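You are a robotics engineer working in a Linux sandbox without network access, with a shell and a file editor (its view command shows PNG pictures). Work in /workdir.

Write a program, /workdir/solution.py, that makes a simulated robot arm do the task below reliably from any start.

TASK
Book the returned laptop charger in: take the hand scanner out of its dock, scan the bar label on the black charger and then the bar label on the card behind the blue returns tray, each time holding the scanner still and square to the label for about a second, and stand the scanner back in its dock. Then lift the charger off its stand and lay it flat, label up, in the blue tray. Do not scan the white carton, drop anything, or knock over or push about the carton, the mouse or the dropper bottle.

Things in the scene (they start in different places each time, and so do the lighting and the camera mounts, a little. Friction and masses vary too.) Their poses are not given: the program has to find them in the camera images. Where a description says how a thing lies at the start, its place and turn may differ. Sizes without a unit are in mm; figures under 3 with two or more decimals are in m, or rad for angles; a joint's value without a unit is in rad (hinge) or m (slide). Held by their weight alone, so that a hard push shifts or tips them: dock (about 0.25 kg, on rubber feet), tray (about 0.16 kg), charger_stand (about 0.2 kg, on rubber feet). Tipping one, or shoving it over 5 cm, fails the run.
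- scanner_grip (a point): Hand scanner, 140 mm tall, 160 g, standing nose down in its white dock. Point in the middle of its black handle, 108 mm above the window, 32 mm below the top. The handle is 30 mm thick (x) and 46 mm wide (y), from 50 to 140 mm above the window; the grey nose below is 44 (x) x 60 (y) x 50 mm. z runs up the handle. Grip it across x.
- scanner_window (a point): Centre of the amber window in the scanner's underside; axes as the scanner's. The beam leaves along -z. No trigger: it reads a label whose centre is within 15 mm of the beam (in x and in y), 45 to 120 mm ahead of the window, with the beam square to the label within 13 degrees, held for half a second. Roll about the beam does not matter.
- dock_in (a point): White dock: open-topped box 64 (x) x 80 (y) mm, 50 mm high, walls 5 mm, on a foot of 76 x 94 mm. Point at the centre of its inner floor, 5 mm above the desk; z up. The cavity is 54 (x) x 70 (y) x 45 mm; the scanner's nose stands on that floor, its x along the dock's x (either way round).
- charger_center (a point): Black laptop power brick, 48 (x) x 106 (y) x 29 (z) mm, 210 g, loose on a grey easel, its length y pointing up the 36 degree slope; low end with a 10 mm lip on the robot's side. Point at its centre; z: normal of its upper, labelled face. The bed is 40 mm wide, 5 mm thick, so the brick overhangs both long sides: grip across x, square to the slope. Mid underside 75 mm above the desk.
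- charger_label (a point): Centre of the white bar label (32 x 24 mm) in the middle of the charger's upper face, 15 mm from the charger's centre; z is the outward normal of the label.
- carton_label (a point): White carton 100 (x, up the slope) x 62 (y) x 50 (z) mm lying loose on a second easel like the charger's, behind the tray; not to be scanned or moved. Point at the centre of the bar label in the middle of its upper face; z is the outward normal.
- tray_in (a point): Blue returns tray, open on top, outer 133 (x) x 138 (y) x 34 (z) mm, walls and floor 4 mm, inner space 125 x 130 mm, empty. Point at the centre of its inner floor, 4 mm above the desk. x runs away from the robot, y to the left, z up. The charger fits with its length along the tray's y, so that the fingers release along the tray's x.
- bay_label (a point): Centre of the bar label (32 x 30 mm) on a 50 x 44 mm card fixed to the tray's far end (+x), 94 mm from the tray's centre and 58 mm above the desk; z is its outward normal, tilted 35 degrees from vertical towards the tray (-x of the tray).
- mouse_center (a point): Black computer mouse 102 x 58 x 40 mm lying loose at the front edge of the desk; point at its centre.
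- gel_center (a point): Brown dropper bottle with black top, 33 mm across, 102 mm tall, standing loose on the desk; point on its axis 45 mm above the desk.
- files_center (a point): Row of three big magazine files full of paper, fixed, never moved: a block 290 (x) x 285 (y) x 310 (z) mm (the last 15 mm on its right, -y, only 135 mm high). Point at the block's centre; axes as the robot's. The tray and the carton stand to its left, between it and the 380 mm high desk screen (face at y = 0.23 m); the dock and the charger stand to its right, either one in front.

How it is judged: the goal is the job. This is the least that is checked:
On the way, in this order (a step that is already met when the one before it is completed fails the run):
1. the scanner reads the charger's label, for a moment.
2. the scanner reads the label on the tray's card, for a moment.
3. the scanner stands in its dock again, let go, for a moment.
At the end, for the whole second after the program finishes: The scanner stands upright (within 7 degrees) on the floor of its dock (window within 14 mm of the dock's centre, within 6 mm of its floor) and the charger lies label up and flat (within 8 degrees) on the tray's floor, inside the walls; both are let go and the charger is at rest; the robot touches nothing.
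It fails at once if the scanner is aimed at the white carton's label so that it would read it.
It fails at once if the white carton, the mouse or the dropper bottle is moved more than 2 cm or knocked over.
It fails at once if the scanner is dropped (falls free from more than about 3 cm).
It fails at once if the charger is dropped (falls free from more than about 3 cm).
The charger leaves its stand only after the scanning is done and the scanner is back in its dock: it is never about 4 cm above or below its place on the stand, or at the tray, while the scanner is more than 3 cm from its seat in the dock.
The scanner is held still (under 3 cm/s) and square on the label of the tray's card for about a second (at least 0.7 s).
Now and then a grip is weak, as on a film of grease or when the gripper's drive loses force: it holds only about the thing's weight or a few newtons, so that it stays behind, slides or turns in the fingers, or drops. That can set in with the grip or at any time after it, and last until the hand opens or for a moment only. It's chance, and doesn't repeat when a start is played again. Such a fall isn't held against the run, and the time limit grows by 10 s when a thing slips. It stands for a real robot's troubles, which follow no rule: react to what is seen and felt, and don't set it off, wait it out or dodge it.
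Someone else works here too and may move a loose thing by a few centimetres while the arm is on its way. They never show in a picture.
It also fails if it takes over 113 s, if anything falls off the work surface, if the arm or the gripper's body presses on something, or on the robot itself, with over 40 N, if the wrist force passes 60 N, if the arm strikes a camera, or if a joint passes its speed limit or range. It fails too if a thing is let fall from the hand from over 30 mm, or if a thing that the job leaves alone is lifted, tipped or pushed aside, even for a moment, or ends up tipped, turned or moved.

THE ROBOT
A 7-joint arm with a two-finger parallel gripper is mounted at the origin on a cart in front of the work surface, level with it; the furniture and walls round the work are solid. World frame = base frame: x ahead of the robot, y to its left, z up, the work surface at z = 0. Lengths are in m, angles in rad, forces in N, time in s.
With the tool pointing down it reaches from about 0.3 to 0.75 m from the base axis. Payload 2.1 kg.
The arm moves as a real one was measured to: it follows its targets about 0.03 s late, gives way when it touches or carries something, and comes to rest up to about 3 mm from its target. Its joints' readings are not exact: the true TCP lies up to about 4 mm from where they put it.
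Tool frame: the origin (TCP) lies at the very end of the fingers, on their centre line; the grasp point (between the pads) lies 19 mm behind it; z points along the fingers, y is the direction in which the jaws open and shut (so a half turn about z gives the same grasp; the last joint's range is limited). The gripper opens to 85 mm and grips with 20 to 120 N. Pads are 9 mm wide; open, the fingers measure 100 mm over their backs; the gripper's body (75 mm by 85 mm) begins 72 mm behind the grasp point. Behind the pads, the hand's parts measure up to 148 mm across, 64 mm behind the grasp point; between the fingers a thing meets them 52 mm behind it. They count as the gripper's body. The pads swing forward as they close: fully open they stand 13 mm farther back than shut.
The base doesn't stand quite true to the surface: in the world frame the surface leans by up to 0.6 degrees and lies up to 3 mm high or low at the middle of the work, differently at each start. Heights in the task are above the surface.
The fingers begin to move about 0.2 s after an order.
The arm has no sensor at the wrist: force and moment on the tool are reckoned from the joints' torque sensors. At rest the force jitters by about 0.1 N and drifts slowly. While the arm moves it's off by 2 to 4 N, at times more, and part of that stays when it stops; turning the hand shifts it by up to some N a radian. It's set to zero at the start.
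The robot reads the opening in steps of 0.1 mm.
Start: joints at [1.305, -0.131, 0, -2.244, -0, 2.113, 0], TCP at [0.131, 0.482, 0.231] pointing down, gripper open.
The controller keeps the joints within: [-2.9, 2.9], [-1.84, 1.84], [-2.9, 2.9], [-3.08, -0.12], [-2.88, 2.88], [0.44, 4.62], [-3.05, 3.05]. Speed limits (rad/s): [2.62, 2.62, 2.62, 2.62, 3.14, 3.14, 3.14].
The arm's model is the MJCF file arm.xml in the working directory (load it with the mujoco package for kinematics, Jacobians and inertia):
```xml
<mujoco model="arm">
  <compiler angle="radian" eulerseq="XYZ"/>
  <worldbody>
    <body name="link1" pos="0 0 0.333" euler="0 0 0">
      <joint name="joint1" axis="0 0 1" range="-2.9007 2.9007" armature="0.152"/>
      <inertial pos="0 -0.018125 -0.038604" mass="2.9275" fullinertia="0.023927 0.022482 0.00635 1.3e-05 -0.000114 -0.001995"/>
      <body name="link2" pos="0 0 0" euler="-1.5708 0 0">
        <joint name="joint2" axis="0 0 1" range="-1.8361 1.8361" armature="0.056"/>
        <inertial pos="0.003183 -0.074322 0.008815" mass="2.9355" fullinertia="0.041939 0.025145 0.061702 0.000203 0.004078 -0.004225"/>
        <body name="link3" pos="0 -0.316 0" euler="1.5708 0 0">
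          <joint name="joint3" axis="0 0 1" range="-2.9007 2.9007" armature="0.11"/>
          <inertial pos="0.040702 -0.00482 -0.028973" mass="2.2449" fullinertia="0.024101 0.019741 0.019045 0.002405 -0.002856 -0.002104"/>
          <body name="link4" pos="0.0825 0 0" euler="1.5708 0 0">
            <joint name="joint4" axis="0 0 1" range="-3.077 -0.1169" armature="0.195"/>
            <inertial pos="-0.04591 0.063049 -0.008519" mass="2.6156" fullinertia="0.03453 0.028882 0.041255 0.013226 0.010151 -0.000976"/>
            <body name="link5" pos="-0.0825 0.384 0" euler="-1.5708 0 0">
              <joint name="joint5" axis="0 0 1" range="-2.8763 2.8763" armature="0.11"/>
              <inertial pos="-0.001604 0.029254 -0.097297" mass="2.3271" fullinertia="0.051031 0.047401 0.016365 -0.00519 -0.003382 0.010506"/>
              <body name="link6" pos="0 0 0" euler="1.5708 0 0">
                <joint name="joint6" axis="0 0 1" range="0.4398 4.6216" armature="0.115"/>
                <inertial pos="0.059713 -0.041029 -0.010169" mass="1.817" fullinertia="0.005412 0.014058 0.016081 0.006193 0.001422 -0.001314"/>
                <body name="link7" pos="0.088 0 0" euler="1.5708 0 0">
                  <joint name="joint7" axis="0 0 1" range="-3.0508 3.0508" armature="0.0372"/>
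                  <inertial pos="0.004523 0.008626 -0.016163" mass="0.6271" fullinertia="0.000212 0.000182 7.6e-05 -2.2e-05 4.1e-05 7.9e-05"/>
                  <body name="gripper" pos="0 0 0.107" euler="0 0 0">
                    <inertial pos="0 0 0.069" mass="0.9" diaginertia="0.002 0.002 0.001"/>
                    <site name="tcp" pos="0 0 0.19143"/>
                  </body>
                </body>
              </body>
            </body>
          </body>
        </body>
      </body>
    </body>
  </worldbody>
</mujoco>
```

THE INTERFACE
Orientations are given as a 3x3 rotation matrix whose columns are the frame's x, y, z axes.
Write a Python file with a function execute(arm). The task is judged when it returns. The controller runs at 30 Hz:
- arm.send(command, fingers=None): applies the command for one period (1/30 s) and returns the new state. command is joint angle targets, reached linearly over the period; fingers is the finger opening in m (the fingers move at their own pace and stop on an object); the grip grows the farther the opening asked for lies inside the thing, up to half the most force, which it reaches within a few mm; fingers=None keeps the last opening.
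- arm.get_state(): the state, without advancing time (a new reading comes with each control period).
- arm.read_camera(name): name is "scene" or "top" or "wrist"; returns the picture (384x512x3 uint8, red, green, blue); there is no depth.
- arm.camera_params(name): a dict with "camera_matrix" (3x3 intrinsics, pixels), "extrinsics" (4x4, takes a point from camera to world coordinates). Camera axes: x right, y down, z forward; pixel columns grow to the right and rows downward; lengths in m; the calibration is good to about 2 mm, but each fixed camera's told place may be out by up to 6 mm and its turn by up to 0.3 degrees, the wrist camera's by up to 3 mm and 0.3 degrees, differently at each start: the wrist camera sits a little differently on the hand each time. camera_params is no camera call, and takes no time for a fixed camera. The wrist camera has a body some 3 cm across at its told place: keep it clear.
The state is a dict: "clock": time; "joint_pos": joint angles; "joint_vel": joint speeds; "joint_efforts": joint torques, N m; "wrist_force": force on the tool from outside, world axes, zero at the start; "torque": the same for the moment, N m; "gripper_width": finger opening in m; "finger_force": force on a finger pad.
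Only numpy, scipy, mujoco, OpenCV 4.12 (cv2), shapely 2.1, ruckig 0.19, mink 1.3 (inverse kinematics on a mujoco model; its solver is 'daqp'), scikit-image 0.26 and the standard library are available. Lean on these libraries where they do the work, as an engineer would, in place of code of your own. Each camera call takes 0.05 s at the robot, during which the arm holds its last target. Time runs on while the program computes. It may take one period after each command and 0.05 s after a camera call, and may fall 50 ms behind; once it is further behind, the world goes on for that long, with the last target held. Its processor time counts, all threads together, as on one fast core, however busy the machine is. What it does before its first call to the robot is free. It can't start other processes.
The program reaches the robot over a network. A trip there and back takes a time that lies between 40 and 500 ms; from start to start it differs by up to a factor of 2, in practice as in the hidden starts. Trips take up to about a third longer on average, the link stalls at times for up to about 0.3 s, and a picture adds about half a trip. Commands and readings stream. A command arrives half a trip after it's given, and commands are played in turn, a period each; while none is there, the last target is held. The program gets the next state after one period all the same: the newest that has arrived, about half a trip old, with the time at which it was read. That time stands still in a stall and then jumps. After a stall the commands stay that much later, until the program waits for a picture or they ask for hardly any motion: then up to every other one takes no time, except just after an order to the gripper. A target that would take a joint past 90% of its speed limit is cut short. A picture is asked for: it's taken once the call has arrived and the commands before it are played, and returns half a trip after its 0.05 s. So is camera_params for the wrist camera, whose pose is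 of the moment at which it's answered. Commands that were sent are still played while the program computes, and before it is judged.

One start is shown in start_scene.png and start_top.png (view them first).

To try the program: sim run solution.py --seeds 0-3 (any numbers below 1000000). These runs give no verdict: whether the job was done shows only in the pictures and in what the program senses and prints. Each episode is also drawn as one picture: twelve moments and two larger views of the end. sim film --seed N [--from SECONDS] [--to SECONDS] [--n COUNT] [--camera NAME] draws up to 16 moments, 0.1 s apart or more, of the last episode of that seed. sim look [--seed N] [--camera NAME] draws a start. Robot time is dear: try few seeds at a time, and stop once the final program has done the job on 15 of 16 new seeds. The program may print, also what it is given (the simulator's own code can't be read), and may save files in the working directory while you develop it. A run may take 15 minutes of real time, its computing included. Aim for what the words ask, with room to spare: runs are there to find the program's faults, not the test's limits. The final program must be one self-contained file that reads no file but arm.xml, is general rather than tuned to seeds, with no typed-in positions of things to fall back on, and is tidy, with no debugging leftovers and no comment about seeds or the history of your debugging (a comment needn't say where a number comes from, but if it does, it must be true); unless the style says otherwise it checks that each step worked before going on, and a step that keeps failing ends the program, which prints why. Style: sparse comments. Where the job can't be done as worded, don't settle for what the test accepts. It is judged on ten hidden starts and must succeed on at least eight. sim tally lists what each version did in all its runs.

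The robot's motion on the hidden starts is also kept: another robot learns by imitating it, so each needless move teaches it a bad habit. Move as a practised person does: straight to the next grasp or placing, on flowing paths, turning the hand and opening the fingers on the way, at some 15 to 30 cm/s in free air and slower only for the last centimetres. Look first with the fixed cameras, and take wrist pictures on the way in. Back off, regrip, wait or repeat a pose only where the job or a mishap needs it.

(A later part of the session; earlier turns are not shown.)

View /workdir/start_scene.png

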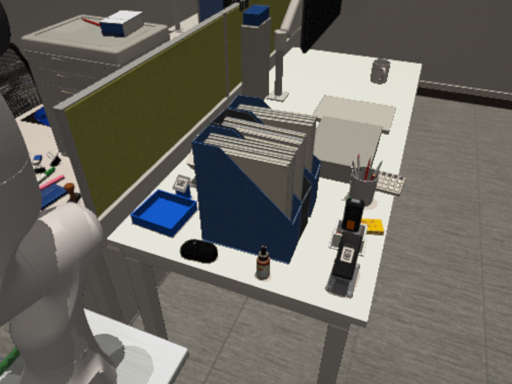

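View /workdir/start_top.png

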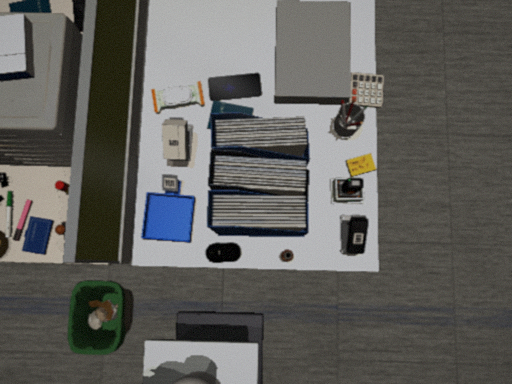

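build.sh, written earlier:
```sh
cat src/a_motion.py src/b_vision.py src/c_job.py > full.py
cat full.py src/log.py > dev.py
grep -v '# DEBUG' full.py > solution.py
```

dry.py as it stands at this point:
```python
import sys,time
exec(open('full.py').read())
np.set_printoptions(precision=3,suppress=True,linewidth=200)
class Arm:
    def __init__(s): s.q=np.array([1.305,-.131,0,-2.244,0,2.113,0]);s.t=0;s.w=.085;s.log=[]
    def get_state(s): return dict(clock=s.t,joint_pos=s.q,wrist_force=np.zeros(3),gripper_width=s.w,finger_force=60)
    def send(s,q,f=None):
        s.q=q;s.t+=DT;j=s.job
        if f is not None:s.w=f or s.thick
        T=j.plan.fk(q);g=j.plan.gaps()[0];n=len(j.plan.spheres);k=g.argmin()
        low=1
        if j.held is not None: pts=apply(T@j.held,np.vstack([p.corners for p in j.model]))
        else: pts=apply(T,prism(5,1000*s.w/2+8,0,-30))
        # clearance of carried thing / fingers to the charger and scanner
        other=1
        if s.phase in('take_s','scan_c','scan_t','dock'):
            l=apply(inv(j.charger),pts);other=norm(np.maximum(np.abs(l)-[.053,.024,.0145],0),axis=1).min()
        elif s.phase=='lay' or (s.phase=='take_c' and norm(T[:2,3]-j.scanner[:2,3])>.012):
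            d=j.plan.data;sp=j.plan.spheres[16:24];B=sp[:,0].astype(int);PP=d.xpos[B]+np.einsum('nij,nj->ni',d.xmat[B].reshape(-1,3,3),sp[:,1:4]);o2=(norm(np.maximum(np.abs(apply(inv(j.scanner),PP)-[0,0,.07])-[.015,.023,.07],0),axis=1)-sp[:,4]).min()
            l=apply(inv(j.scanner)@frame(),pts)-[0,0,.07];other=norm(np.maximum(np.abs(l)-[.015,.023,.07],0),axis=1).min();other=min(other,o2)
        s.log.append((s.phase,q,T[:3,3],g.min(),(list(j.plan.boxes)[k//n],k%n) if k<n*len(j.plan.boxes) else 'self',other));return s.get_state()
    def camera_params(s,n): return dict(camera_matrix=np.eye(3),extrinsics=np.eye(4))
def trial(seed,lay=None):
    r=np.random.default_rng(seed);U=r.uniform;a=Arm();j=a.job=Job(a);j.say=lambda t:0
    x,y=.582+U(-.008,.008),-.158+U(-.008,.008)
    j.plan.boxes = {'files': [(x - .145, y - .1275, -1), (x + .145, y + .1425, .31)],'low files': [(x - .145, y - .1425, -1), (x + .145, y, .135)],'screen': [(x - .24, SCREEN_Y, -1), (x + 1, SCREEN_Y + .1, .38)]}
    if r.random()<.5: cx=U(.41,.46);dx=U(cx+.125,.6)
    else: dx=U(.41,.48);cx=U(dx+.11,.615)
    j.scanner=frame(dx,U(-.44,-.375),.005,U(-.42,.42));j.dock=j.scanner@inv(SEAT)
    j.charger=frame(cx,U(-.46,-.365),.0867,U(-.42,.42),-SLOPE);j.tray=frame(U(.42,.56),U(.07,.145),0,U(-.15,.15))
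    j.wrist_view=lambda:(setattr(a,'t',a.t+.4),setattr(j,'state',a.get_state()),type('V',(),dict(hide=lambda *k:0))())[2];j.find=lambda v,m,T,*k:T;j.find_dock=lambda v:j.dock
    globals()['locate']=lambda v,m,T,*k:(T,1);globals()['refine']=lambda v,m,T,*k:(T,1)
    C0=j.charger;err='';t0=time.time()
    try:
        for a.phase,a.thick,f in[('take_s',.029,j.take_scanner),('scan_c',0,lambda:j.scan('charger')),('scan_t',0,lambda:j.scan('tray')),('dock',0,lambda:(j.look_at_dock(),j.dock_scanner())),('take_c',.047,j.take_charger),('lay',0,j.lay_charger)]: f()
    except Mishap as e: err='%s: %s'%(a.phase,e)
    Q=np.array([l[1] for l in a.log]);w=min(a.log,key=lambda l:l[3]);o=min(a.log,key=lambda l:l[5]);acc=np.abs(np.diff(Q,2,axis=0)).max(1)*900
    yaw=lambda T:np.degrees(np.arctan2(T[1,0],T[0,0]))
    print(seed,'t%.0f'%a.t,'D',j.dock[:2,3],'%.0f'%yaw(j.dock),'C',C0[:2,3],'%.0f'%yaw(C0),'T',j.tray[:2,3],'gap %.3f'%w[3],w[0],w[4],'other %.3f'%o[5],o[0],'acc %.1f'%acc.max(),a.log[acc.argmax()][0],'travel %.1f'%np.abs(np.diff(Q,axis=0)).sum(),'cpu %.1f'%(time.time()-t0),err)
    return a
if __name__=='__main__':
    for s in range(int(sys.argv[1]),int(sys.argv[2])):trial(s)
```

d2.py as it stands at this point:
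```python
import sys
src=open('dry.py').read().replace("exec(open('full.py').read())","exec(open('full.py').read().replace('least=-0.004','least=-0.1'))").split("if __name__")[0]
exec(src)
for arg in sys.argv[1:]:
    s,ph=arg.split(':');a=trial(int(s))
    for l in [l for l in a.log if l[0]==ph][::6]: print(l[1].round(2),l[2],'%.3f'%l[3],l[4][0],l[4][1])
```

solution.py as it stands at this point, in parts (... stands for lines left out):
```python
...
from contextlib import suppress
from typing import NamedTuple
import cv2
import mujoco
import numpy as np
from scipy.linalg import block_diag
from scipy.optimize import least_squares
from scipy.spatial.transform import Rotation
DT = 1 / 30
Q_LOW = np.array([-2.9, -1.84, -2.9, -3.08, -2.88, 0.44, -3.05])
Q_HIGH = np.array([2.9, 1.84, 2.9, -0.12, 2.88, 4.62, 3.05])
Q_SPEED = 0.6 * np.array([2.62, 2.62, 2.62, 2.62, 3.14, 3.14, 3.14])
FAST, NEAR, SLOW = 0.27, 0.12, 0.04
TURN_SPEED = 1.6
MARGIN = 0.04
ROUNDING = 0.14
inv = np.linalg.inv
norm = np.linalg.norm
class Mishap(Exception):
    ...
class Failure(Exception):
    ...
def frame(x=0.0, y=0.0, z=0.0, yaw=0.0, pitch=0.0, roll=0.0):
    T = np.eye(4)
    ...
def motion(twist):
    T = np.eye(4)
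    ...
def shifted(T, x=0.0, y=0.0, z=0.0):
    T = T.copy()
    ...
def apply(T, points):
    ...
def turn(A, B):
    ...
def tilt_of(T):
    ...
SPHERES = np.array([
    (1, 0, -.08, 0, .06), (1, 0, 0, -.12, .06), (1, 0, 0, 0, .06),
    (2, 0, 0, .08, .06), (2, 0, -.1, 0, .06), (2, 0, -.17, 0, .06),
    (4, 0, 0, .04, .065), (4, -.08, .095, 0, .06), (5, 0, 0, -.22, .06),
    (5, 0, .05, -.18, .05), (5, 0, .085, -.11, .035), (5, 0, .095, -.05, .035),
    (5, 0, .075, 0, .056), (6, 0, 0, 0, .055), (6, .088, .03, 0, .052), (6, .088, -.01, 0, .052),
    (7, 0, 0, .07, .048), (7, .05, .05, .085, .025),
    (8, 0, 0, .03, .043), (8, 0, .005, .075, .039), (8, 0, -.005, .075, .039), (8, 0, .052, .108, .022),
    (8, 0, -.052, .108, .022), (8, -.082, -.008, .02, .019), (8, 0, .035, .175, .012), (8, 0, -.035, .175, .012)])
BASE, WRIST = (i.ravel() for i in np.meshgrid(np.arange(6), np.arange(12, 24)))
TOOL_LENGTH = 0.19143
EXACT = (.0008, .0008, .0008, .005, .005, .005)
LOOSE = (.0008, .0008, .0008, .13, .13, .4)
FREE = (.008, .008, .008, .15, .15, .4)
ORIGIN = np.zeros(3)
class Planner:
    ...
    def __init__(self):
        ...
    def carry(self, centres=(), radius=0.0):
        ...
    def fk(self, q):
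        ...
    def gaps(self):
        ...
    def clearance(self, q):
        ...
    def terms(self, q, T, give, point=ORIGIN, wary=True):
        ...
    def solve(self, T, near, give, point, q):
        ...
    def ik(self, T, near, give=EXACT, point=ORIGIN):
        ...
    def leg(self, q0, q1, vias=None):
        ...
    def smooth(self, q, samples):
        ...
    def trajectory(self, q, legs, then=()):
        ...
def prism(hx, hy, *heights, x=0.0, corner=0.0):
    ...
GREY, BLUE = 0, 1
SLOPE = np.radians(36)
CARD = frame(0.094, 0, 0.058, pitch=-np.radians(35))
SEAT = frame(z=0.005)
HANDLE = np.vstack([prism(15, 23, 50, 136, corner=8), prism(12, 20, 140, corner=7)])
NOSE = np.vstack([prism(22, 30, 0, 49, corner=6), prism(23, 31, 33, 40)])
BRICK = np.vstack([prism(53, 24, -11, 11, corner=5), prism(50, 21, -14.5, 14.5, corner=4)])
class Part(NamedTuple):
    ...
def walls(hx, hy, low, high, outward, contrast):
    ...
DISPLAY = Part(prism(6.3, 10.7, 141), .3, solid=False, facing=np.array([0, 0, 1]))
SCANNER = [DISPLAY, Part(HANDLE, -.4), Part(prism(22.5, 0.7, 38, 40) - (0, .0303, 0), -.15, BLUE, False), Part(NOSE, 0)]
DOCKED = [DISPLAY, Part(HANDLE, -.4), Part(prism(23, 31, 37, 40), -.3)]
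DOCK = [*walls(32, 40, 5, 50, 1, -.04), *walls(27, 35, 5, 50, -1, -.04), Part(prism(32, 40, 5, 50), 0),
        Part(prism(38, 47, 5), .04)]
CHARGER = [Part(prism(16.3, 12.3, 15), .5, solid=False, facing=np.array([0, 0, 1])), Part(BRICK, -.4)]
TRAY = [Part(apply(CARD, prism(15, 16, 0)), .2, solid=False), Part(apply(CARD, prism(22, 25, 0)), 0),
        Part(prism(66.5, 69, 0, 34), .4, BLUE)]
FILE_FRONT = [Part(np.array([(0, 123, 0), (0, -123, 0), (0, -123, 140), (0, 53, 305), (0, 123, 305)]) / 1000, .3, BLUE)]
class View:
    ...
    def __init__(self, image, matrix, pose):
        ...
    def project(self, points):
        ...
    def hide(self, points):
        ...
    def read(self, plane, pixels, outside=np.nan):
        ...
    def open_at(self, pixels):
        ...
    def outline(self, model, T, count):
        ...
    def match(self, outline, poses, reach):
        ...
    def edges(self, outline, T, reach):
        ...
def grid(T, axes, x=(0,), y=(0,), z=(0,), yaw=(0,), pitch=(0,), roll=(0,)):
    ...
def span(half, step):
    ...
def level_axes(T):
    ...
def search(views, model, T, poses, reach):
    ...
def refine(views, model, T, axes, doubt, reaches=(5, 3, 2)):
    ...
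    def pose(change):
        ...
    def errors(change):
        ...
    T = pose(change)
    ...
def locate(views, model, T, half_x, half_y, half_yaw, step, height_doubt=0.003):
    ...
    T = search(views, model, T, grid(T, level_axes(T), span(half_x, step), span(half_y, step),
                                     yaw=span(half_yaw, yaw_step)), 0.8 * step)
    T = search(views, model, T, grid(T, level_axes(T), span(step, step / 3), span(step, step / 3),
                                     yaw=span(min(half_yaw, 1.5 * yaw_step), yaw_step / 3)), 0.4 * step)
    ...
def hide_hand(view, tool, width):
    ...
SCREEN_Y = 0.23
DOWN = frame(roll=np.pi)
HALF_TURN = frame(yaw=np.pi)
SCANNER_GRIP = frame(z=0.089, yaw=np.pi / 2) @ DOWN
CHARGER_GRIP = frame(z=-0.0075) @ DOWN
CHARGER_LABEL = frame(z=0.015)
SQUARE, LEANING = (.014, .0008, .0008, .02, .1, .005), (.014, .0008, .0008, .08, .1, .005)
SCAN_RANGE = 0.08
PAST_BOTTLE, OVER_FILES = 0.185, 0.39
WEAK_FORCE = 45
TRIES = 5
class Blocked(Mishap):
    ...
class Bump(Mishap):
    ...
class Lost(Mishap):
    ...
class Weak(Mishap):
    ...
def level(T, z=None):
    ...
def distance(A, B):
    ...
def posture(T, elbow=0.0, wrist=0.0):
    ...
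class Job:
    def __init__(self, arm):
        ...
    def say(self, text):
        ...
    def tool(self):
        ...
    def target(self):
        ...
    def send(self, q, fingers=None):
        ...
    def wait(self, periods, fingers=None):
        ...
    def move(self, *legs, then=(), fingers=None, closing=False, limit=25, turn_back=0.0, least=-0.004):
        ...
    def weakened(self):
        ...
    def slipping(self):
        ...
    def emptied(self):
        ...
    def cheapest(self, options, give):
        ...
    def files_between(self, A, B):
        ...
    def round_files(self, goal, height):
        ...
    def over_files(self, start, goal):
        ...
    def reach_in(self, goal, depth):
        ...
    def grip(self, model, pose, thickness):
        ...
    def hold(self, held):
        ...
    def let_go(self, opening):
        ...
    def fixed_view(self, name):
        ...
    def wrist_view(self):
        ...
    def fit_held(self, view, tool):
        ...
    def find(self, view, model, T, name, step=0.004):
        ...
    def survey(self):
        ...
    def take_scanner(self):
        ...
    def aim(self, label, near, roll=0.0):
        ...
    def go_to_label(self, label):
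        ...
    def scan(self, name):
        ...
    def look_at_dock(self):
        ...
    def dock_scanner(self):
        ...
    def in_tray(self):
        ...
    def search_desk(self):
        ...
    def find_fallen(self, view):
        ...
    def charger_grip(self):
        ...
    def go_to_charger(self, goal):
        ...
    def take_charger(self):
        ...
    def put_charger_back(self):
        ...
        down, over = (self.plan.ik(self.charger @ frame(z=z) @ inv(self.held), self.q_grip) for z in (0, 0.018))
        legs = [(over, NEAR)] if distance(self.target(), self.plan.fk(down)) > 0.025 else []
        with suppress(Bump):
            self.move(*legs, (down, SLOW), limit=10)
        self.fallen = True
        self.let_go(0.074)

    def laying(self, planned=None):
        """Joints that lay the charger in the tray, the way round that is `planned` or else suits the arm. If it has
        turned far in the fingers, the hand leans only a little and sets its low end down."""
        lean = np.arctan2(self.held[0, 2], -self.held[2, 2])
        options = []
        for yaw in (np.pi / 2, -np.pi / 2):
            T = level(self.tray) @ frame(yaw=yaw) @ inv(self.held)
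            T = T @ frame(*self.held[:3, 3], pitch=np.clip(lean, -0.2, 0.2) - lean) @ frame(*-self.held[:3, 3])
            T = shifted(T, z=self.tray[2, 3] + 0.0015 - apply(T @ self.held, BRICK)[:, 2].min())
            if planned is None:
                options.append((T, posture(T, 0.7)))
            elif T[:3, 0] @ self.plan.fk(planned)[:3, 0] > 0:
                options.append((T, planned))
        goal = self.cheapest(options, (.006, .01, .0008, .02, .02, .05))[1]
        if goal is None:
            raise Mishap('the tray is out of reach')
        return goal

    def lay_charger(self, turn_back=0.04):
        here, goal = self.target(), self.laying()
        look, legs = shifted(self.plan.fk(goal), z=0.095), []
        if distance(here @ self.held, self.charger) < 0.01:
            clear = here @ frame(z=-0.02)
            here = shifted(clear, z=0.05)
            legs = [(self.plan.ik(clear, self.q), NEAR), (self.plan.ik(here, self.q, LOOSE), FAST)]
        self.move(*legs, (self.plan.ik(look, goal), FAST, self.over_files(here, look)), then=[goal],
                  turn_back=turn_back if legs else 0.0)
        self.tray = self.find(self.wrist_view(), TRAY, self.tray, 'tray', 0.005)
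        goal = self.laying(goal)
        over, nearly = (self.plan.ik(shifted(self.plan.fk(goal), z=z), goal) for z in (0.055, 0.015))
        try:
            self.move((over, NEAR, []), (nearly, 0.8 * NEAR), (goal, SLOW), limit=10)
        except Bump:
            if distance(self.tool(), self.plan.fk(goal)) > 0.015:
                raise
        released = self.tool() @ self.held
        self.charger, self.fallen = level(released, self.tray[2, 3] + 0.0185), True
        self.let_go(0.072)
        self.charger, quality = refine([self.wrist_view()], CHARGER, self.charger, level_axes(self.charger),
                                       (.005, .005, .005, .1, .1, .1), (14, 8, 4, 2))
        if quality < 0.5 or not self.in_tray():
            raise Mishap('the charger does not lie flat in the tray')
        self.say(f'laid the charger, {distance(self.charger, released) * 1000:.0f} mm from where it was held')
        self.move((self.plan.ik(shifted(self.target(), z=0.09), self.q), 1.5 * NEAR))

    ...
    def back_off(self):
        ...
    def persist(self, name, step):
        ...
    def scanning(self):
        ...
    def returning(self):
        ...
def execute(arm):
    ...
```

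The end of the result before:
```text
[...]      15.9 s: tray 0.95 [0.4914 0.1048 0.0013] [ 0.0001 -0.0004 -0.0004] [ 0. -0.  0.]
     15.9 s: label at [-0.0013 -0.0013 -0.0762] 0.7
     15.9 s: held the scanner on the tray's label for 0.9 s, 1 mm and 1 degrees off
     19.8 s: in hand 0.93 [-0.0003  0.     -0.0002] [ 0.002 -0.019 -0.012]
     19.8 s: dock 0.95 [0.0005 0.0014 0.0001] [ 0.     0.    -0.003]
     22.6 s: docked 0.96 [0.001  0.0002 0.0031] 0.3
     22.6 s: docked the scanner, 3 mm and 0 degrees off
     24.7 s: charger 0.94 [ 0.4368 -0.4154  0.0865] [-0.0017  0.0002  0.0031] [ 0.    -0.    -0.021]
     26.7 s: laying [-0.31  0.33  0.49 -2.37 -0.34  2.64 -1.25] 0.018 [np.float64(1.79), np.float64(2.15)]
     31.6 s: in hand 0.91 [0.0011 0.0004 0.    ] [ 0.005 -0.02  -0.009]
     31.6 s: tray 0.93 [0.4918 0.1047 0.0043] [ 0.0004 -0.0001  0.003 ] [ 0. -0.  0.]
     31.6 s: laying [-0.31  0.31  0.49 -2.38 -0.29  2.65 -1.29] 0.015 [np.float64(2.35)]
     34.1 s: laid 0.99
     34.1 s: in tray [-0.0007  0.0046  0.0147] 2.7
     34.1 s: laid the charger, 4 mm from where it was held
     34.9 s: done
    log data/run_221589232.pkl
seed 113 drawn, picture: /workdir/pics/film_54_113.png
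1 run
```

```bash
cd /workdir && python - <<'E'
s=open('dry.py').read()
s=s.replace("j.find=lambda v,m,T,*k:T;","seen=set();j.find=lambda v,m,T,name,*k:T if (name,a.phase) in seen else (seen.add((name,a.phase)),shifted(T,*U(-1,1,2)*(.025 if (name,a.phase)==('tray','scan_t') else .005),U(-.003,.003))@frame(yaw=U(-.03,.03)))[1];")
s=s.replace("    print(seed,'t%.0f'","    ph=np.array([l[0] for l in a.log]);tr=[np.abs(np.diff(Q[ph==p],axis=0)).sum(0).max() if (ph==p).sum()>1 else 0 for p in ('take_s','scan_c','scan_t','dock','take_c','lay')];ex=[(np.abs(np.diff(Q[ph==p],axis=0)).sum(0)-np.abs(Q[ph==p][-1]-Q[ph==p][0])).max() if (ph==p).sum()>1 else 0 for p in ('take_s','scan_c','scan_t','dock','take_c','lay')]\n    print('EX',*np.round(ex,1),seed,'t%.0f'")
open('dry2.py','w').write(s)
E
for i in 0 1 2 3; do OMP_NUM_THREADS=1 python dry2.py $((i*40)) $((i*40+40)) > dr$i.txt 2>&1 & done; wait; cat dr[0-3].txt > dr.txt; grep -c EX dr.txt; grep -v EX dr.txt | head; grep ':' dr.txt; for k in 2 3 4 5 6 7; do awk -v k=$k '{print $k}' dr.txt | sort -n | awk '{a[NR]=$1}END{print a[int(NR/2)],a[int(NR*.9)],a[NR-2],a[NR]}'; done; grep -o 'gap [-0-9.]* [a-z_]*' dr.txt | sort -k2 -n | head -6; grep -o 'other [-0-9.]* [a-z_]*' dr.txt | sort -k2 -n | head -4;  awk '{print $9}' dr.txt | sort | uniq -c
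```

```text
160
EX 1.3 0.3 1.3 1.1 0.4 0.0 60 t24 D [ 0.598 -0.404] 23 C [ 0.46  -0.366] -5 T [0.455 0.122] gap 0.020 take_c ('files', np.int64(21)) other 0.039 take_c acc 4.7 take_c travel 40.0 cpu 0.5 take_c: the hand cannot reach [ 0.458 -0.362  0.075]
1.3 1.3 1.4 1.4
0.3 0.3 0.3 0.4
1.4 1.8 1.9 2.0
1.3 1.7 1.8 1.8
0.5 1.1 1.5 1.7
2.1 3.5 4.0 6.9
gap 0.002 lay
gap 0.003 lay
gap 0.003 take_c
gap 0.004 take_c
gap 0.006 lay
gap 0.006 lay
other 0.019 take_c
other 0.019 take_c
other 0.019 take_c
other 0.020 take_c
      1 t24
     24 t32
     57 t33
     56 t34
     21 t35
      1 t36
```

```bash
cd /workdir && sort -k7 -n dr.txt | tail -6; echo; grep -E 'gap 0.00' dr.txt; cat > d3.py <<'E'
import sys
src=open('dry2.py').read().split("if __name__")[0];exec(src)
for sd in sys.argv[1:]:
    a=trial(int(sd))
    L=[l for l in a.log if l[0]=='lay']
    for l in L[::10]:print(l[1].round(2),l[2],'%.3f'%l[3],l[4])
E
OMP_NUM_THREADS=1 python d3.py $(sort -k7 -n dr.txt | tail -1 | awk '{print $8}') $(sort -k7 -n dr.txt | tail -12 | head -1| awk '{print $8}')
```

```text
EX 1.3 0.3 1.1 1.0 1.1 3.9 65 t35 D [ 0.597 -0.401] -11 C [ 0.421 -0.456] -17 T [0.423 0.122] gap 0.026 scan_t ('files', np.int64(27)) other 0.044 take_c acc 5.8 scan_t travel 56.4 cpu 0.5 
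EX 1.3 0.3 1.2 1.2 1.0 3.9 49 t34 D [ 0.588 -0.439] 13 C [ 0.441 -0.365] 0 T [0.456 0.13 ] gap 0.021 take_c ('low files', np.int64(25)) other 0.039 take_c acc 9.4 lay travel 55.1 cpu 0.5 
EX 1.3 0.3 1.3 1.1 1.1 3.9 155 t34 D [ 0.575 -0.393] -14 C [ 0.442 -0.378] -7 T [0.443 0.122] gap 0.021 lay ('files', np.int64(23)) other 0.040 take_s acc 5.5 dock travel 52.9 cpu 0.6 
EX 1.3 0.3 1.2 1.1 0.5 4.0 82 t34 D [ 0.591 -0.379] -13 C [ 0.459 -0.431] 22 T [0.453 0.106] gap 0.022 lay ('files', np.int64(23)) other 0.039 dock acc 5.2 lay travel 54.5 cpu 0.6 
EX 1.3 0.3 1.5 1.3 1.1 4.0 108 t34 D [ 0.564 -0.435] -1 C [ 0.428 -0.375] -3 T [0.485 0.111] gap 0.026 scan_t ('files', np.int64(26)) other 0.039 take_c acc 8.4 lay travel 53.9 cpu 0.5 
EX 1.4 0.3 1.1 1.0 1.3 6.9 156 t36 D [ 0.554 -0.391] 21 C [ 0.414 -0.39 ] -14 T [0.408 0.138] gap 0.013 take_s ('files', np.int64(17)) other 0.046 dock acc 11.3 scan_t travel 67.9 cpu 0.7 

EX 1.3 0.2 1.5 1.4 0.4 2.5 4 t33 D [ 0.416 -0.416] 15 C [ 0.58  -0.443] 18 T [0.505 0.158] gap 0.006 lay ('screen', np.int64(17)) other 0.032 take_c acc 6.9 scan_t travel 45.1 cpu 0.6 
EX 1.3 0.2 1.9 1.7 0.7 1.4 5 t33 D [ 0.43  -0.415] -4 C [ 0.544 -0.456] -22 T [0.566 0.105] gap 0.002 lay ('files', np.int64(23)) other 0.031 take_c acc 6.2 scan_t travel 47.6 cpu 0.7 
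EX 1.3 0.3 1.3 1.1 1.1 2.7 9 t34 D [ 0.464 -0.381] 17 C [ 0.603 -0.373] -23 T [0.472 0.118] gap 0.004 take_c ('files', np.int64(22)) other 0.031 take_c acc 5.1 take_c travel 61.8 cpu 1.0 
EX 1.3 0.3 1.7 1.7 1.0 3.2 15 t35 D [ 0.573 -0.43 ] 11 C [ 0.412 -0.427] -2 T [0.546 0.154] gap 0.008 lay ('screen', np.int64(17)) other 0.044 take_c acc 4.7 lay travel 52.5 cpu 0.6 
EX 1.3 0.3 1.2 1.4 1.5 3.5 22 t34 D [ 0.583 -0.376] 17 C [ 0.443 -0.38 ] -22 T [0.495 0.1  ] gap 0.009 take_s ('files', np.int64(17)) other 0.043 take_s acc 6.5 lay travel 54.3 cpu 0.7 
EX 1.3 0.3 1.5 1.4 0.4 2.0 32 t34 D [ 0.585 -0.377] 22 C [ 0.426 -0.396] 16 T [0.487 0.114] gap 0.008 take_s ('files', np.int64(17)) other 0.039 take_c acc 8.2 lay travel 47.3 cpu 0.6 
EX 1.3 0.3 1.3 1.2 0.7 3.5 36 t33 D [ 0.438 -0.407] 2 C [ 0.594 -0.377] -12 T [0.458 0.099] gap 0.009 take_c ('low files', np.int64(22)) other 0.030 take_c acc 9.4 lay travel 49.0 cpu 0.8 
EX 1.3 0.3 1.5 1.4 0.9 3.1 43 t35 D [ 0.59  -0.425] 12 C [ 0.452 -0.435] -4 T [0.478 0.161] gap 0.003 lay ('screen', np.int64(17)) other 0.043 take_c acc 6.5 lay travel 52.1 cpu 0.6 
EX 1.3 0.3 1.6 1.5 0.7 3.0 44 t34 D [ 0.586 -0.384] -16 C [ 0.458 -0.428] 9 T [0.494 0.164] gap 0.008 lay ('screen', np.int64(17)) other 0.027 dock acc 5.6 scan_t travel 52.5 cpu 0.6 
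EX 1.3 0.3 1.8 1.6 0.7 2.2 61 t34 D [ 0.46  -0.375] 24 C [ 0.589 -0.37 ] -15 T [0.533 0.141] gap 0.009 take_c ('files', np.int64(22)) other 0.032 take_c acc 6.2 take_c travel 50.2 cpu 1.0 
EX 1.3 0.3 1.1 1.0 0.4 2.2 93 t35 D [ 0.585 -0.436] 23 C [ 0.432 -0.418] 13 T [0.407 0.156] gap 0.006 lay ('screen', np.int64(17)) other 0.039 take_c acc 11.3 scan_t travel 53.2 cpu 0.6 
EX 1.3 0.2 1.3 1.2 0.3 1.6 102 t32 D [ 0.431 -0.41 ] 19 C [ 0.592 -0.406] 24 T [0.477 0.061] gap 0.008 lay ('files', np.int64(17)) other 0.030 take_c acc 5.6 scan_t travel 43.1 cpu 0.5 
EX 1.3 0.3 1.7 1.5 0.8 2.7 107 t33 D [ 0.461 -0.435] -4 C [ 0.593 -0.366] -16 T [0.519 0.107] gap 0.008 scan_t ('files', np.int64(27)) other 0.038 take_c acc 6.1 take_c travel 49.2 cpu 0.8 
EX 1.3 0.3 1.3 1.2 0.6 3.4 111 t33 D [ 0.456 -0.433] 14 C [ 0.604 -0.368] -12 T [0.461 0.095] gap 0.003 take_c ('files', np.int64(22)) other 0.039 take_c acc 9.4 lay travel 49.5 cpu 0.8 
EX 1.3 0.3 1.8 1.5 0.3 1.3 119 t33 D [ 0.42  -0.438] 3 C [ 0.594 -0.458] 3 T [0.562 0.064] gap 0.008 lay ('files', np.int64(23)) other 0.025 take_c acc 6.2 scan_c travel 38.0 cpu 0.6 
EX 1.3 0.1 1.4 1.4 0.3 1.9 132 t33 D [ 0.472 -0.4  ] 2 C [ 0.61  -0.371] 23 T [0.469 0.149] gap 0.009 lay ('screen', np.int64(23)) other 0.024 take_c acc 9.0 lay travel 45.2 cpu 0.6 
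EX 1.4 0.3 1.5 1.4 0.8 2.2 149 t34 D [ 0.585 -0.427] -0 C [ 0.447 -0.366] 9 T [0.499 0.128] gap 0.008 take_c ('low files', np.int64(25)) other 0.042 take_c acc 7.1 lay travel 51.6 cpu 0.6 
EX 1.4 0.3 1.1 1.0 1.3 6.9 156 t36 D [ 0.554 -0.391] 21 C [ 0.414 -0.39 ] -14 T [0.408 0.138] gap 0.013 take_s ('files', np.int64(17)) other 0.046 dock acc 11.3 scan_t travel 67.9 cpu 0.8 
[-2.07  0.52  1.18 -2.62  0.13  3.31 -0.99] [ 0.414 -0.384  0.077] 0.032 ('low files', np.int64(25))
[-2.17  0.5   1.27 -2.65  0.14  3.28 -0.99] [ 0.408 -0.383  0.092] 0.033 ('low files', np.int64(25))
[-2.57  0.44  1.68 -2.61  0.18  3.01 -1.01] [ 0.405 -0.385  0.159] 0.051 ('low files', np.int64(25))
[-2.69  0.3   1.78 -2.3   0.3   2.4  -1.15] [ 0.402 -0.388  0.223] 0.061 ('files', np.int64(25))
[-2.4  -0.11  1.41 -2.02  0.56  1.9  -1.34] [ 0.4   -0.38   0.282] 0.059 ('files', np.int64(25))
[-1.97 -0.57  0.93 -2.13  0.79  1.81 -1.49] [ 0.403 -0.334  0.355] 0.046 ('files', np.int64(28))
[-1.55 -0.8   0.66 -2.34  0.79  1.89 -1.53] [ 0.404 -0.249  0.388] 0.064 ('files', np.int64(27))
[-1.17 -0.86  0.53 -2.42  0.62  1.93 -1.44] [ 0.405 -0.159  0.39 ] 0.066 ('files', np.int64(27))
[-0.8  -0.84  0.45 -2.43  0.43  1.92 -1.27] [ 0.405 -0.069  0.39 ] 0.065 ('files', np.int64(27))
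[-0.42 -0.77  0.37 -2.41  0.26  1.92 -1.1 ] [0.405 0.019 0.386] 0.068 ('files', np.int64(26))
[-0.06 -0.64  0.27 -2.43  0.12  1.98 -0.98] [0.406 0.095 0.348] 0.078 ('screen', np.int64(28))
[ 0.25 -0.48  0.07 -2.51 -0.    2.14 -0.98] [0.407 0.127 0.267] 0.044 ('screen', np.int64(28))
[ 0.48 -0.32 -0.18 -2.6  -0.06  2.33 -1.09] [0.406 0.131 0.176] 0.039 ('screen', np.int64(17))
[ 0.58 -0.16 -0.28 -2.63 -0.04  2.49 -1.21] [0.405 0.13  0.107] 0.023 ('screen', np.int64(12))
[ 0.57 -0.14 -0.28 -2.63 -0.04  2.51 -1.22] [0.405 0.13  0.102] 0.021 ('screen', np.int64(12))
[ 0.32 -0.16 -0.02 -2.7   0.01  2.62 -1.18] [0.405 0.131 0.096] 0.030 ('screen', np.int64(12))
[-0.15 -0.17  0.51 -2.76  0.09  2.73 -1.1 ] [0.406 0.129 0.085] 0.034 ('screen', np.int64(12))
[-0.65 -0.11  1.01 -2.72  0.02  2.74 -1.01] [0.409 0.125 0.063] 0.025 ('screen', np.int64(12))
[-1.15  0.11  1.43 -2.64 -0.23  2.64 -0.97] [0.408 0.13  0.049] 0.028 ('screen', np.int64(12))
[-1.06  0.21  1.29 -2.63 -0.4   2.65 -0.95] [0.408 0.132 0.038] 0.027 ('screen', np.int64(17))
[-0.66  0.2   0.9  -2.63 -0.36  2.73 -0.99] [0.408 0.132 0.015] 0.027 ('screen', np.int64(17))
[-0.5   0.21  0.74 -2.63 -0.35  2.76 -0.99] [0.408 0.132 0.004] 0.028 ('screen', np.int64(17))
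[-0.49  0.21  0.73 -2.63 -0.35  2.77 -0.99] [0.408 0.132 0.004] 0.028 ('screen', np.int64(17))
[-0.49  0.21  0.73 -2.63 -0.35  2.77 -0.99] [0.408 0.132 0.004] 0.028 ('screen', np.int64(17))
[-0.71  0.21  0.94 -2.62 -0.39  2.72 -0.96] [0.407 0.133 0.014] 0.027 ('screen', np.int64(17))
[-1.22  0.28  1.45 -2.61 -0.51  2.58 -0.88] [0.405 0.134 0.047] 0.026 ('screen', np.int64(17))
[-1.5   0.44  1.74 -2.59 -0.65  2.4  -0.78] [0.408 0.132 0.09 ] 0.027 ('screen', np.int64(17))
EX 1.3 0.3 1.6 1.6 1.2 3.6 19 t34 D [ 0.557 -0.393] 14 C [ 0.413 -0.409] -9 T [0.524 0.121] gap 0.026 take_s ('screen', np.int64(21)) other 0.043 take_c acc 5.9 lay travel 54.8 cpu 0.6 
[-2.05  0.53  1.16 -2.52  0.28  3.17 -1.23] [ 0.419 -0.409  0.081] 0.060 ('low files', np.int64(22))
[-2.15  0.51  1.24 -2.54  0.22  3.14 -1.18] [ 0.413 -0.408  0.096] 0.067 ('low files', np.int64(22))
[-2.52  0.49  1.59 -2.53 -0.02  2.94 -0.97] [ 0.411 -0.406  0.17 ] 0.076 ('files', np.int64(22))
[-2.76  0.57  1.89 -2.41 -0.27  2.62 -0.84] [ 0.411 -0.403  0.259] 0.079 ('files', np.int64(22))
[-2.8   0.68  2.09 -2.29 -0.42  2.33 -0.76] [ 0.416 -0.377  0.341] 0.071 ('files', np.int64(25))
[-2.77  0.73  2.27 -2.27 -0.48  2.16 -0.7 ] [ 0.431 -0.305  0.384] 0.060 ('files', np.int64(27))
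[-2.69  0.73  2.39 -2.29 -0.5   2.06 -0.65] [ 0.45  -0.218  0.39 ] 0.054 ('files', np.int64(26))
[-2.54  0.69  2.46 -2.27 -0.5   1.99 -0.61] [ 0.47  -0.131  0.39 ] 0.055 ('files', np.int64(26))
[-2.33  0.62  2.45 -2.2  -0.49  1.92 -0.58] [ 0.49  -0.043  0.39 ] 0.057 ('files', np.int64(26))
[-2.06  0.52  2.35 -2.12 -0.48  1.9  -0.59] [0.509 0.043 0.377] 0.050 ('files', np.int64(26))
[-1.76  0.42  2.12 -2.1  -0.47  1.96 -0.66] [0.522 0.105 0.32 ] 0.061 ('files', np.int64(26))
[-1.44  0.38  1.77 -2.15 -0.47  2.08 -0.77] [0.526 0.121 0.233] 0.054 ('screen', np.int64(28))
[-1.08  0.38  1.36 -2.2  -0.5   2.24 -0.91] [0.526 0.122 0.145] 0.032 ('files', np.int64(23))
[-0.91  0.4   1.16 -2.22 -0.51  2.32 -0.96] [0.525 0.121 0.105] 0.029 ('files', np.int64(23))
[-0.89  0.4   1.14 -2.22 -0.51  2.33 -0.96] [0.525 0.121 0.101] 0.030 ('files', np.int64(23))
[-0.74  0.4   0.97 -2.24 -0.51  2.41 -0.94] [0.524 0.122 0.07 ] 0.031 ('files', np.int64(23))
[-0.56  0.42  0.78 -2.24 -0.5   2.49 -0.94] [0.524 0.122 0.037] 0.031 ('files', np.int64(23))
[-0.45  0.43  0.65 -2.24 -0.48  2.54 -0.96] [0.524 0.122 0.017] 0.031 ('files', np.int64(13))
[-0.4   0.44  0.61 -2.24 -0.47  2.56 -0.97] [0.524 0.122 0.01 ] 0.031 ('files', np.int64(13))
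[-0.4   0.44  0.61 -2.24 -0.47  2.56 -0.97] [0.524 0.122 0.01 ] 0.031 ('files', np.int64(13))
[-0.47  0.42  0.67 -2.25 -0.47  2.53 -0.96] [0.524 0.123 0.023] 0.031 ('files', np.int64(23))
[-0.76  0.37  1.   -2.24 -0.47  2.39 -0.96] [0.524 0.122 0.082] 0.031 ('files', np.int64(23))
```

```bash
cd /workdir && sed -i 's/L\[::10\]/L[::6]/' d3.py; OMP_NUM_THREADS=1 python d3.py 5 119 | awk '/EX/ || $0 ~ /\] 0.0[0-3]/'
```

```text
EX 1.3 0.2 1.9 1.7 0.7 1.4 5 t33 D [ 0.43  -0.415] -4 C [ 0.544 -0.456] -22 T [0.566 0.105] gap 0.002 lay ('files', np.int64(23)) other 0.031 take_c acc 6.2 scan_t travel 47.6 cpu 0.7 
[-1.54  0.68  0.78 -2.02 -0.9   2.94 -2.9 ] [ 0.559 -0.453  0.088] 0.028 ('scanner', np.int64(20))
[-1.55  0.68  0.79 -2.02 -0.9   2.94 -2.9 ] [ 0.557 -0.453  0.092] 0.029 ('scanner', np.int64(20))
[-1.72  0.57  1.   -2.07 -0.77  2.84 -2.94] [ 0.55  -0.452  0.161] 0.038 ('scanner', np.int64(26))
[-0.34  0.16  0.54 -2.14 -0.12  2.31 -1.24] [0.557 0.106 0.149] 0.017 ('files', np.int64(23))
[-0.31  0.23  0.49 -2.16 -0.1   2.38 -1.21] [0.556 0.105 0.113] 0.010 ('files', np.int64(23))
[-0.3   0.24  0.48 -2.17 -0.1   2.4  -1.21] [0.556 0.105 0.106] 0.008 ('files', np.int64(23))
[-0.3   0.24  0.47 -2.17 -0.1   2.4  -1.2 ] [0.556 0.105 0.105] 0.008 ('files', np.int64(23))
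[-0.26  0.26  0.44 -2.17 -0.11  2.43 -1.19] [0.557 0.105 0.093] 0.010 ('files', np.int64(23))
[-0.2   0.3   0.37 -2.18 -0.11  2.48 -1.17] [0.557 0.103 0.072] 0.008 ('files', np.int64(23))
[-0.13  0.34  0.3  -2.18 -0.1   2.52 -1.17] [0.558 0.102 0.051] 0.007 ('files', np.int64(23))
[-0.07  0.37  0.24 -2.18 -0.08  2.56 -1.19] [0.558 0.102 0.033] 0.006 ('files', np.int64(23))
[-0.03  0.39  0.19 -2.18 -0.05  2.59 -1.21] [0.558 0.101 0.022] 0.005 ('files', np.int64(23))
[-0.01  0.4   0.17 -2.19 -0.03  2.6  -1.24] [0.558 0.1   0.015] 0.003 ('files', np.int64(23))
[-0.    0.41  0.16 -2.19 -0.02  2.61 -1.25] [0.558 0.099 0.013] 0.002 ('files', np.int64(23))
[-0.    0.41  0.16 -2.19 -0.02  2.61 -1.25] [0.558 0.099 0.012] 0.002 ('files', np.int64(23))
[-0.    0.41  0.16 -2.19 -0.02  2.61 -1.25] [0.558 0.099 0.012] 0.002 ('files', np.int64(23))
[-0.01  0.4   0.17 -2.19 -0.03  2.6  -1.24] [0.558 0.099 0.017] 0.002 ('files', np.int64(23))
[-0.11  0.34  0.27 -2.18 -0.08  2.53 -1.2 ] [0.558 0.101 0.048] 0.005 ('files', np.int64(23))
[-0.22  0.28  0.39 -2.18 -0.1   2.45 -1.18] [0.558 0.101 0.084] 0.006 ('files', np.int64(23))
[-0.28  0.25  0.45 -2.17 -0.1   2.41 -1.18] [0.558 0.101 0.102] 0.005 ('files', np.int64(23))
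EX 1.3 0.3 1.8 1.5 0.3 1.3 119 t33 D [ 0.42  -0.438] 3 C [ 0.594 -0.458] 3 T [0.562 0.064] gap 0.008 lay ('files', np.int64(23)) other 0.025 take_c acc 6.2 scan_c travel 38.0 cpu 0.6 
[-0.97  0.62  0.29 -1.79  0.54  2.71 -1.3 ] [ 0.603 -0.457  0.085] 0.026 ('scanner', np.int64(23))
[-0.98  0.61  0.29 -1.79  0.54  2.7  -1.3 ] [ 0.601 -0.457  0.088] 0.029 ('scanner', np.int64(23))
[-0.47 -0.14  0.57 -1.98 -0.04  2.   -1.11] [0.562 0.048 0.343] 0.020 ('files', np.int64(26))
[-0.43 -0.07  0.6  -2.02 -0.1   2.05 -1.1 ] [0.561 0.071 0.297] 0.020 ('files', np.int64(26))
[-0.41  0.02  0.61 -2.06 -0.17  2.11 -1.12] [0.561 0.077 0.244] 0.026 ('files', np.int64(26))
[-0.38  0.12  0.6  -2.09 -0.27  2.18 -1.17] [0.561 0.078 0.19 ] 0.027 ('files', np.int64(26))
[-0.35  0.21  0.57 -2.11 -0.34  2.26 -1.21] [0.561 0.079 0.138] 0.016 ('files', np.int64(23))
[-0.33  0.27  0.53 -2.12 -0.35  2.31 -1.23] [0.56  0.077 0.108] 0.010 ('files', np.int64(23))
[-0.33  0.28  0.53 -2.12 -0.35  2.31 -1.23] [0.56  0.077 0.104] 0.009 ('files', np.int64(23))
[-0.33  0.28  0.52 -2.12 -0.36  2.32 -1.23] [0.56  0.077 0.102] 0.009 ('files', np.int64(23))
[-0.3   0.31  0.5  -2.12 -0.38  2.34 -1.2 ] [0.561 0.08  0.088] 0.012 ('files', np.int64(23))
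[-0.25  0.35  0.45 -2.12 -0.4   2.39 -1.18] [0.563 0.081 0.066] 0.012 ('files', np.int64(23))
[-0.21  0.39  0.39 -2.12 -0.41  2.43 -1.16] [0.564 0.08  0.045] 0.011 ('files', np.int64(23))
[-0.15  0.42  0.33 -2.12 -0.41  2.47 -1.16] [0.564 0.08  0.028] 0.011 ('files', np.int64(23))
[-0.12  0.44  0.29 -2.12 -0.4   2.49 -1.17] [0.564 0.079 0.016] 0.010 ('files', np.int64(23))
[-0.09  0.45  0.26 -2.12 -0.39  2.51 -1.17] [0.564 0.079 0.009] 0.009 ('files', np.int64(23))
[-0.09  0.45  0.25 -2.12 -0.38  2.52 -1.18] [0.564 0.078 0.007] 0.008 ('files', np.int64(23))
[-0.09  0.45  0.25 -2.12 -0.38  2.52 -1.18] [0.564 0.078 0.007] 0.008 ('files', np.int64(23))
[-0.09  0.45  0.25 -2.12 -0.38  2.52 -1.18] [0.564 0.078 0.007] 0.008 ('files', np.int64(23))
[-0.1   0.45  0.27 -2.12 -0.39  2.51 -1.17] [0.564 0.079 0.011] 0.009 ('files', np.int64(23))
[-0.21  0.39  0.39 -2.12 -0.41  2.43 -1.16] [0.564 0.08  0.043] 0.010 ('files', np.int64(23))
[-0.33  0.34  0.52 -2.11 -0.41  2.35 -1.17] [0.564 0.079 0.079] 0.010 ('files', np.int64(23))
[-0.39  0.31  0.59 -2.11 -0.4   2.32 -1.18] [0.564 0.079 0.097] 0.010 ('files', np.int64(23))
```

```bash
cd /workdir && python - <<'E'
p='src/c_job.py'; s=open(p).read()
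a=s.index("    def laying(");b=s.index("    def lay_charger(")
s=s[:a]+'''    def laying(self, planned=None):
        """Joints that lay the charger in the tray, the way round that is `planned` or else suits the arm. If it sits
        askew in the fingers, the hand leans only a little, or in a tight spot not at all, and sets its low end down."""
        lean = np.arctan2(self.held[0, 2], -self.held[2, 2])
        choices = []
        for most, penalty in ((0.2, 0), (0, 2.5)):
            options = []
            for yaw in (np.pi / 2, -np.pi / 2):
                T = level(self.tray) @ frame(yaw=yaw) @ inv(self.held)
                T = T @ frame(*self.held[:3, 3], pitch=np.clip(lean, -most, most) - lean) @ frame(*-self.held[:3, 3])
                T = shifted(T, z=self.tray[2, 3] + 0.001 - apply(T @ self.held, BRICK)[:, 2].min())
                if planned is None:
                    options.append((T, posture(T, 0.7)))
                elif T[:3, 0] @ self.plan.fk(planned)[:3, 0] > 0:
                    options.append((T, planned))
            cost, goal = self.cheapest(options, (.006, .01, .0008, .02, .02, .05))
            choices.append((cost + penalty, goal))
        goal = min(choices, key=lambda choice: choice[0])[1]
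        if goal is not None: self.say(f'laying {goal.round(2)} {self.plan.clearance(goal):.3f} {[round(float(c[0]), 2) for c in choices]}')  # DEBUG
        if goal is None:
            raise Mishap('the tray is out of reach')
        return goal

'''+s[b:]
open(p,'w').write(s)
E
sh build.sh; awk 'length>120{print FNR": "length}' solution.py
for i in 0 1 2 3; do OMP_NUM_THREADS=1 python dry2.py $((i*40)) $((i*40+40)) > dr$i.txt 2>&1 & done; wait; cat dr[0-3].txt > dr.txt; grep -c EX dr.txt; grep -v EX dr.txt | head; grep ':' dr.txt; grep -E 'gap 0.0(0|1[01]). lay' dr.txt | cut -c28-170; grep -E '^EX( [0-9.]+){6} 5 ' dr.txt
```

```text
160
EX 1.3 0.3 1.3 1.1 0.4 0.0 60 t24 D [ 0.598 -0.404] 23 C [ 0.46  -0.366] -5 T [0.455 0.122] gap 0.020 take_c ('files', np.int64(21)) other 0.039 take_c acc 4.7 take_c travel 40.0 cpu 0.5 take_c: the hand cannot reach [ 0.458 -0.362  0.075]
4 t33 D [ 0.416 -0.416] 15 C [ 0.58  -0.443] 18 T [0.505 0.158] gap 0.006 lay ('screen', np.int64(17)) other 0.032 take_c acc 6.9 scan_t travel
15 t35 D [ 0.573 -0.43 ] 11 C [ 0.412 -0.427] -2 T [0.546 0.154] gap 0.008 lay ('screen', np.int64(17)) other 0.044 take_c acc 4.7 lay travel 5
43 t35 D [ 0.59  -0.425] 12 C [ 0.452 -0.435] -4 T [0.478 0.161] gap 0.003 lay ('screen', np.int64(17)) other 0.043 take_c acc 6.5 lay travel 5
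44 t34 D [ 0.586 -0.384] -16 C [ 0.458 -0.428] 9 T [0.494 0.164] gap 0.008 lay ('screen', np.int64(17)) other 0.027 dock acc 5.6 scan_t travel 
93 t35 D [ 0.585 -0.436] 23 C [ 0.432 -0.418] 13 T [0.407 0.156] gap 0.006 lay ('screen', np.int64(17)) other 0.039 take_c acc 11.3 scan_t trav
102 t32 D [ 0.431 -0.41 ] 19 C [ 0.592 -0.406] 24 T [0.477 0.061] gap 0.009 lay ('files', np.int64(17)) other 0.030 take_c acc 5.6 scan_t trave
119 t33 D [ 0.42  -0.438] 3 C [ 0.594 -0.458] 3 T [0.562 0.064] gap 0.008 lay ('files', np.int64(23)) other 0.025 take_c acc 6.2 scan_c travel 
132 t33 D [ 0.472 -0.4  ] 2 C [ 0.61  -0.371] 23 T [0.469 0.149] gap 0.009 lay ('screen', np.int64(23)) other 0.024 take_c acc 9.0 lay travel 4
EX 1.3 0.2 1.9 1.7 0.7 1.6 5 t33 D [ 0.43  -0.415] -4 C [ 0.544 -0.456] -22 T [0.566 0.105] gap 0.013 lay ('files', np.int64(23)) other 0.031 take_c acc 6.2 scan_t travel 47.5 cpu 0.7
```

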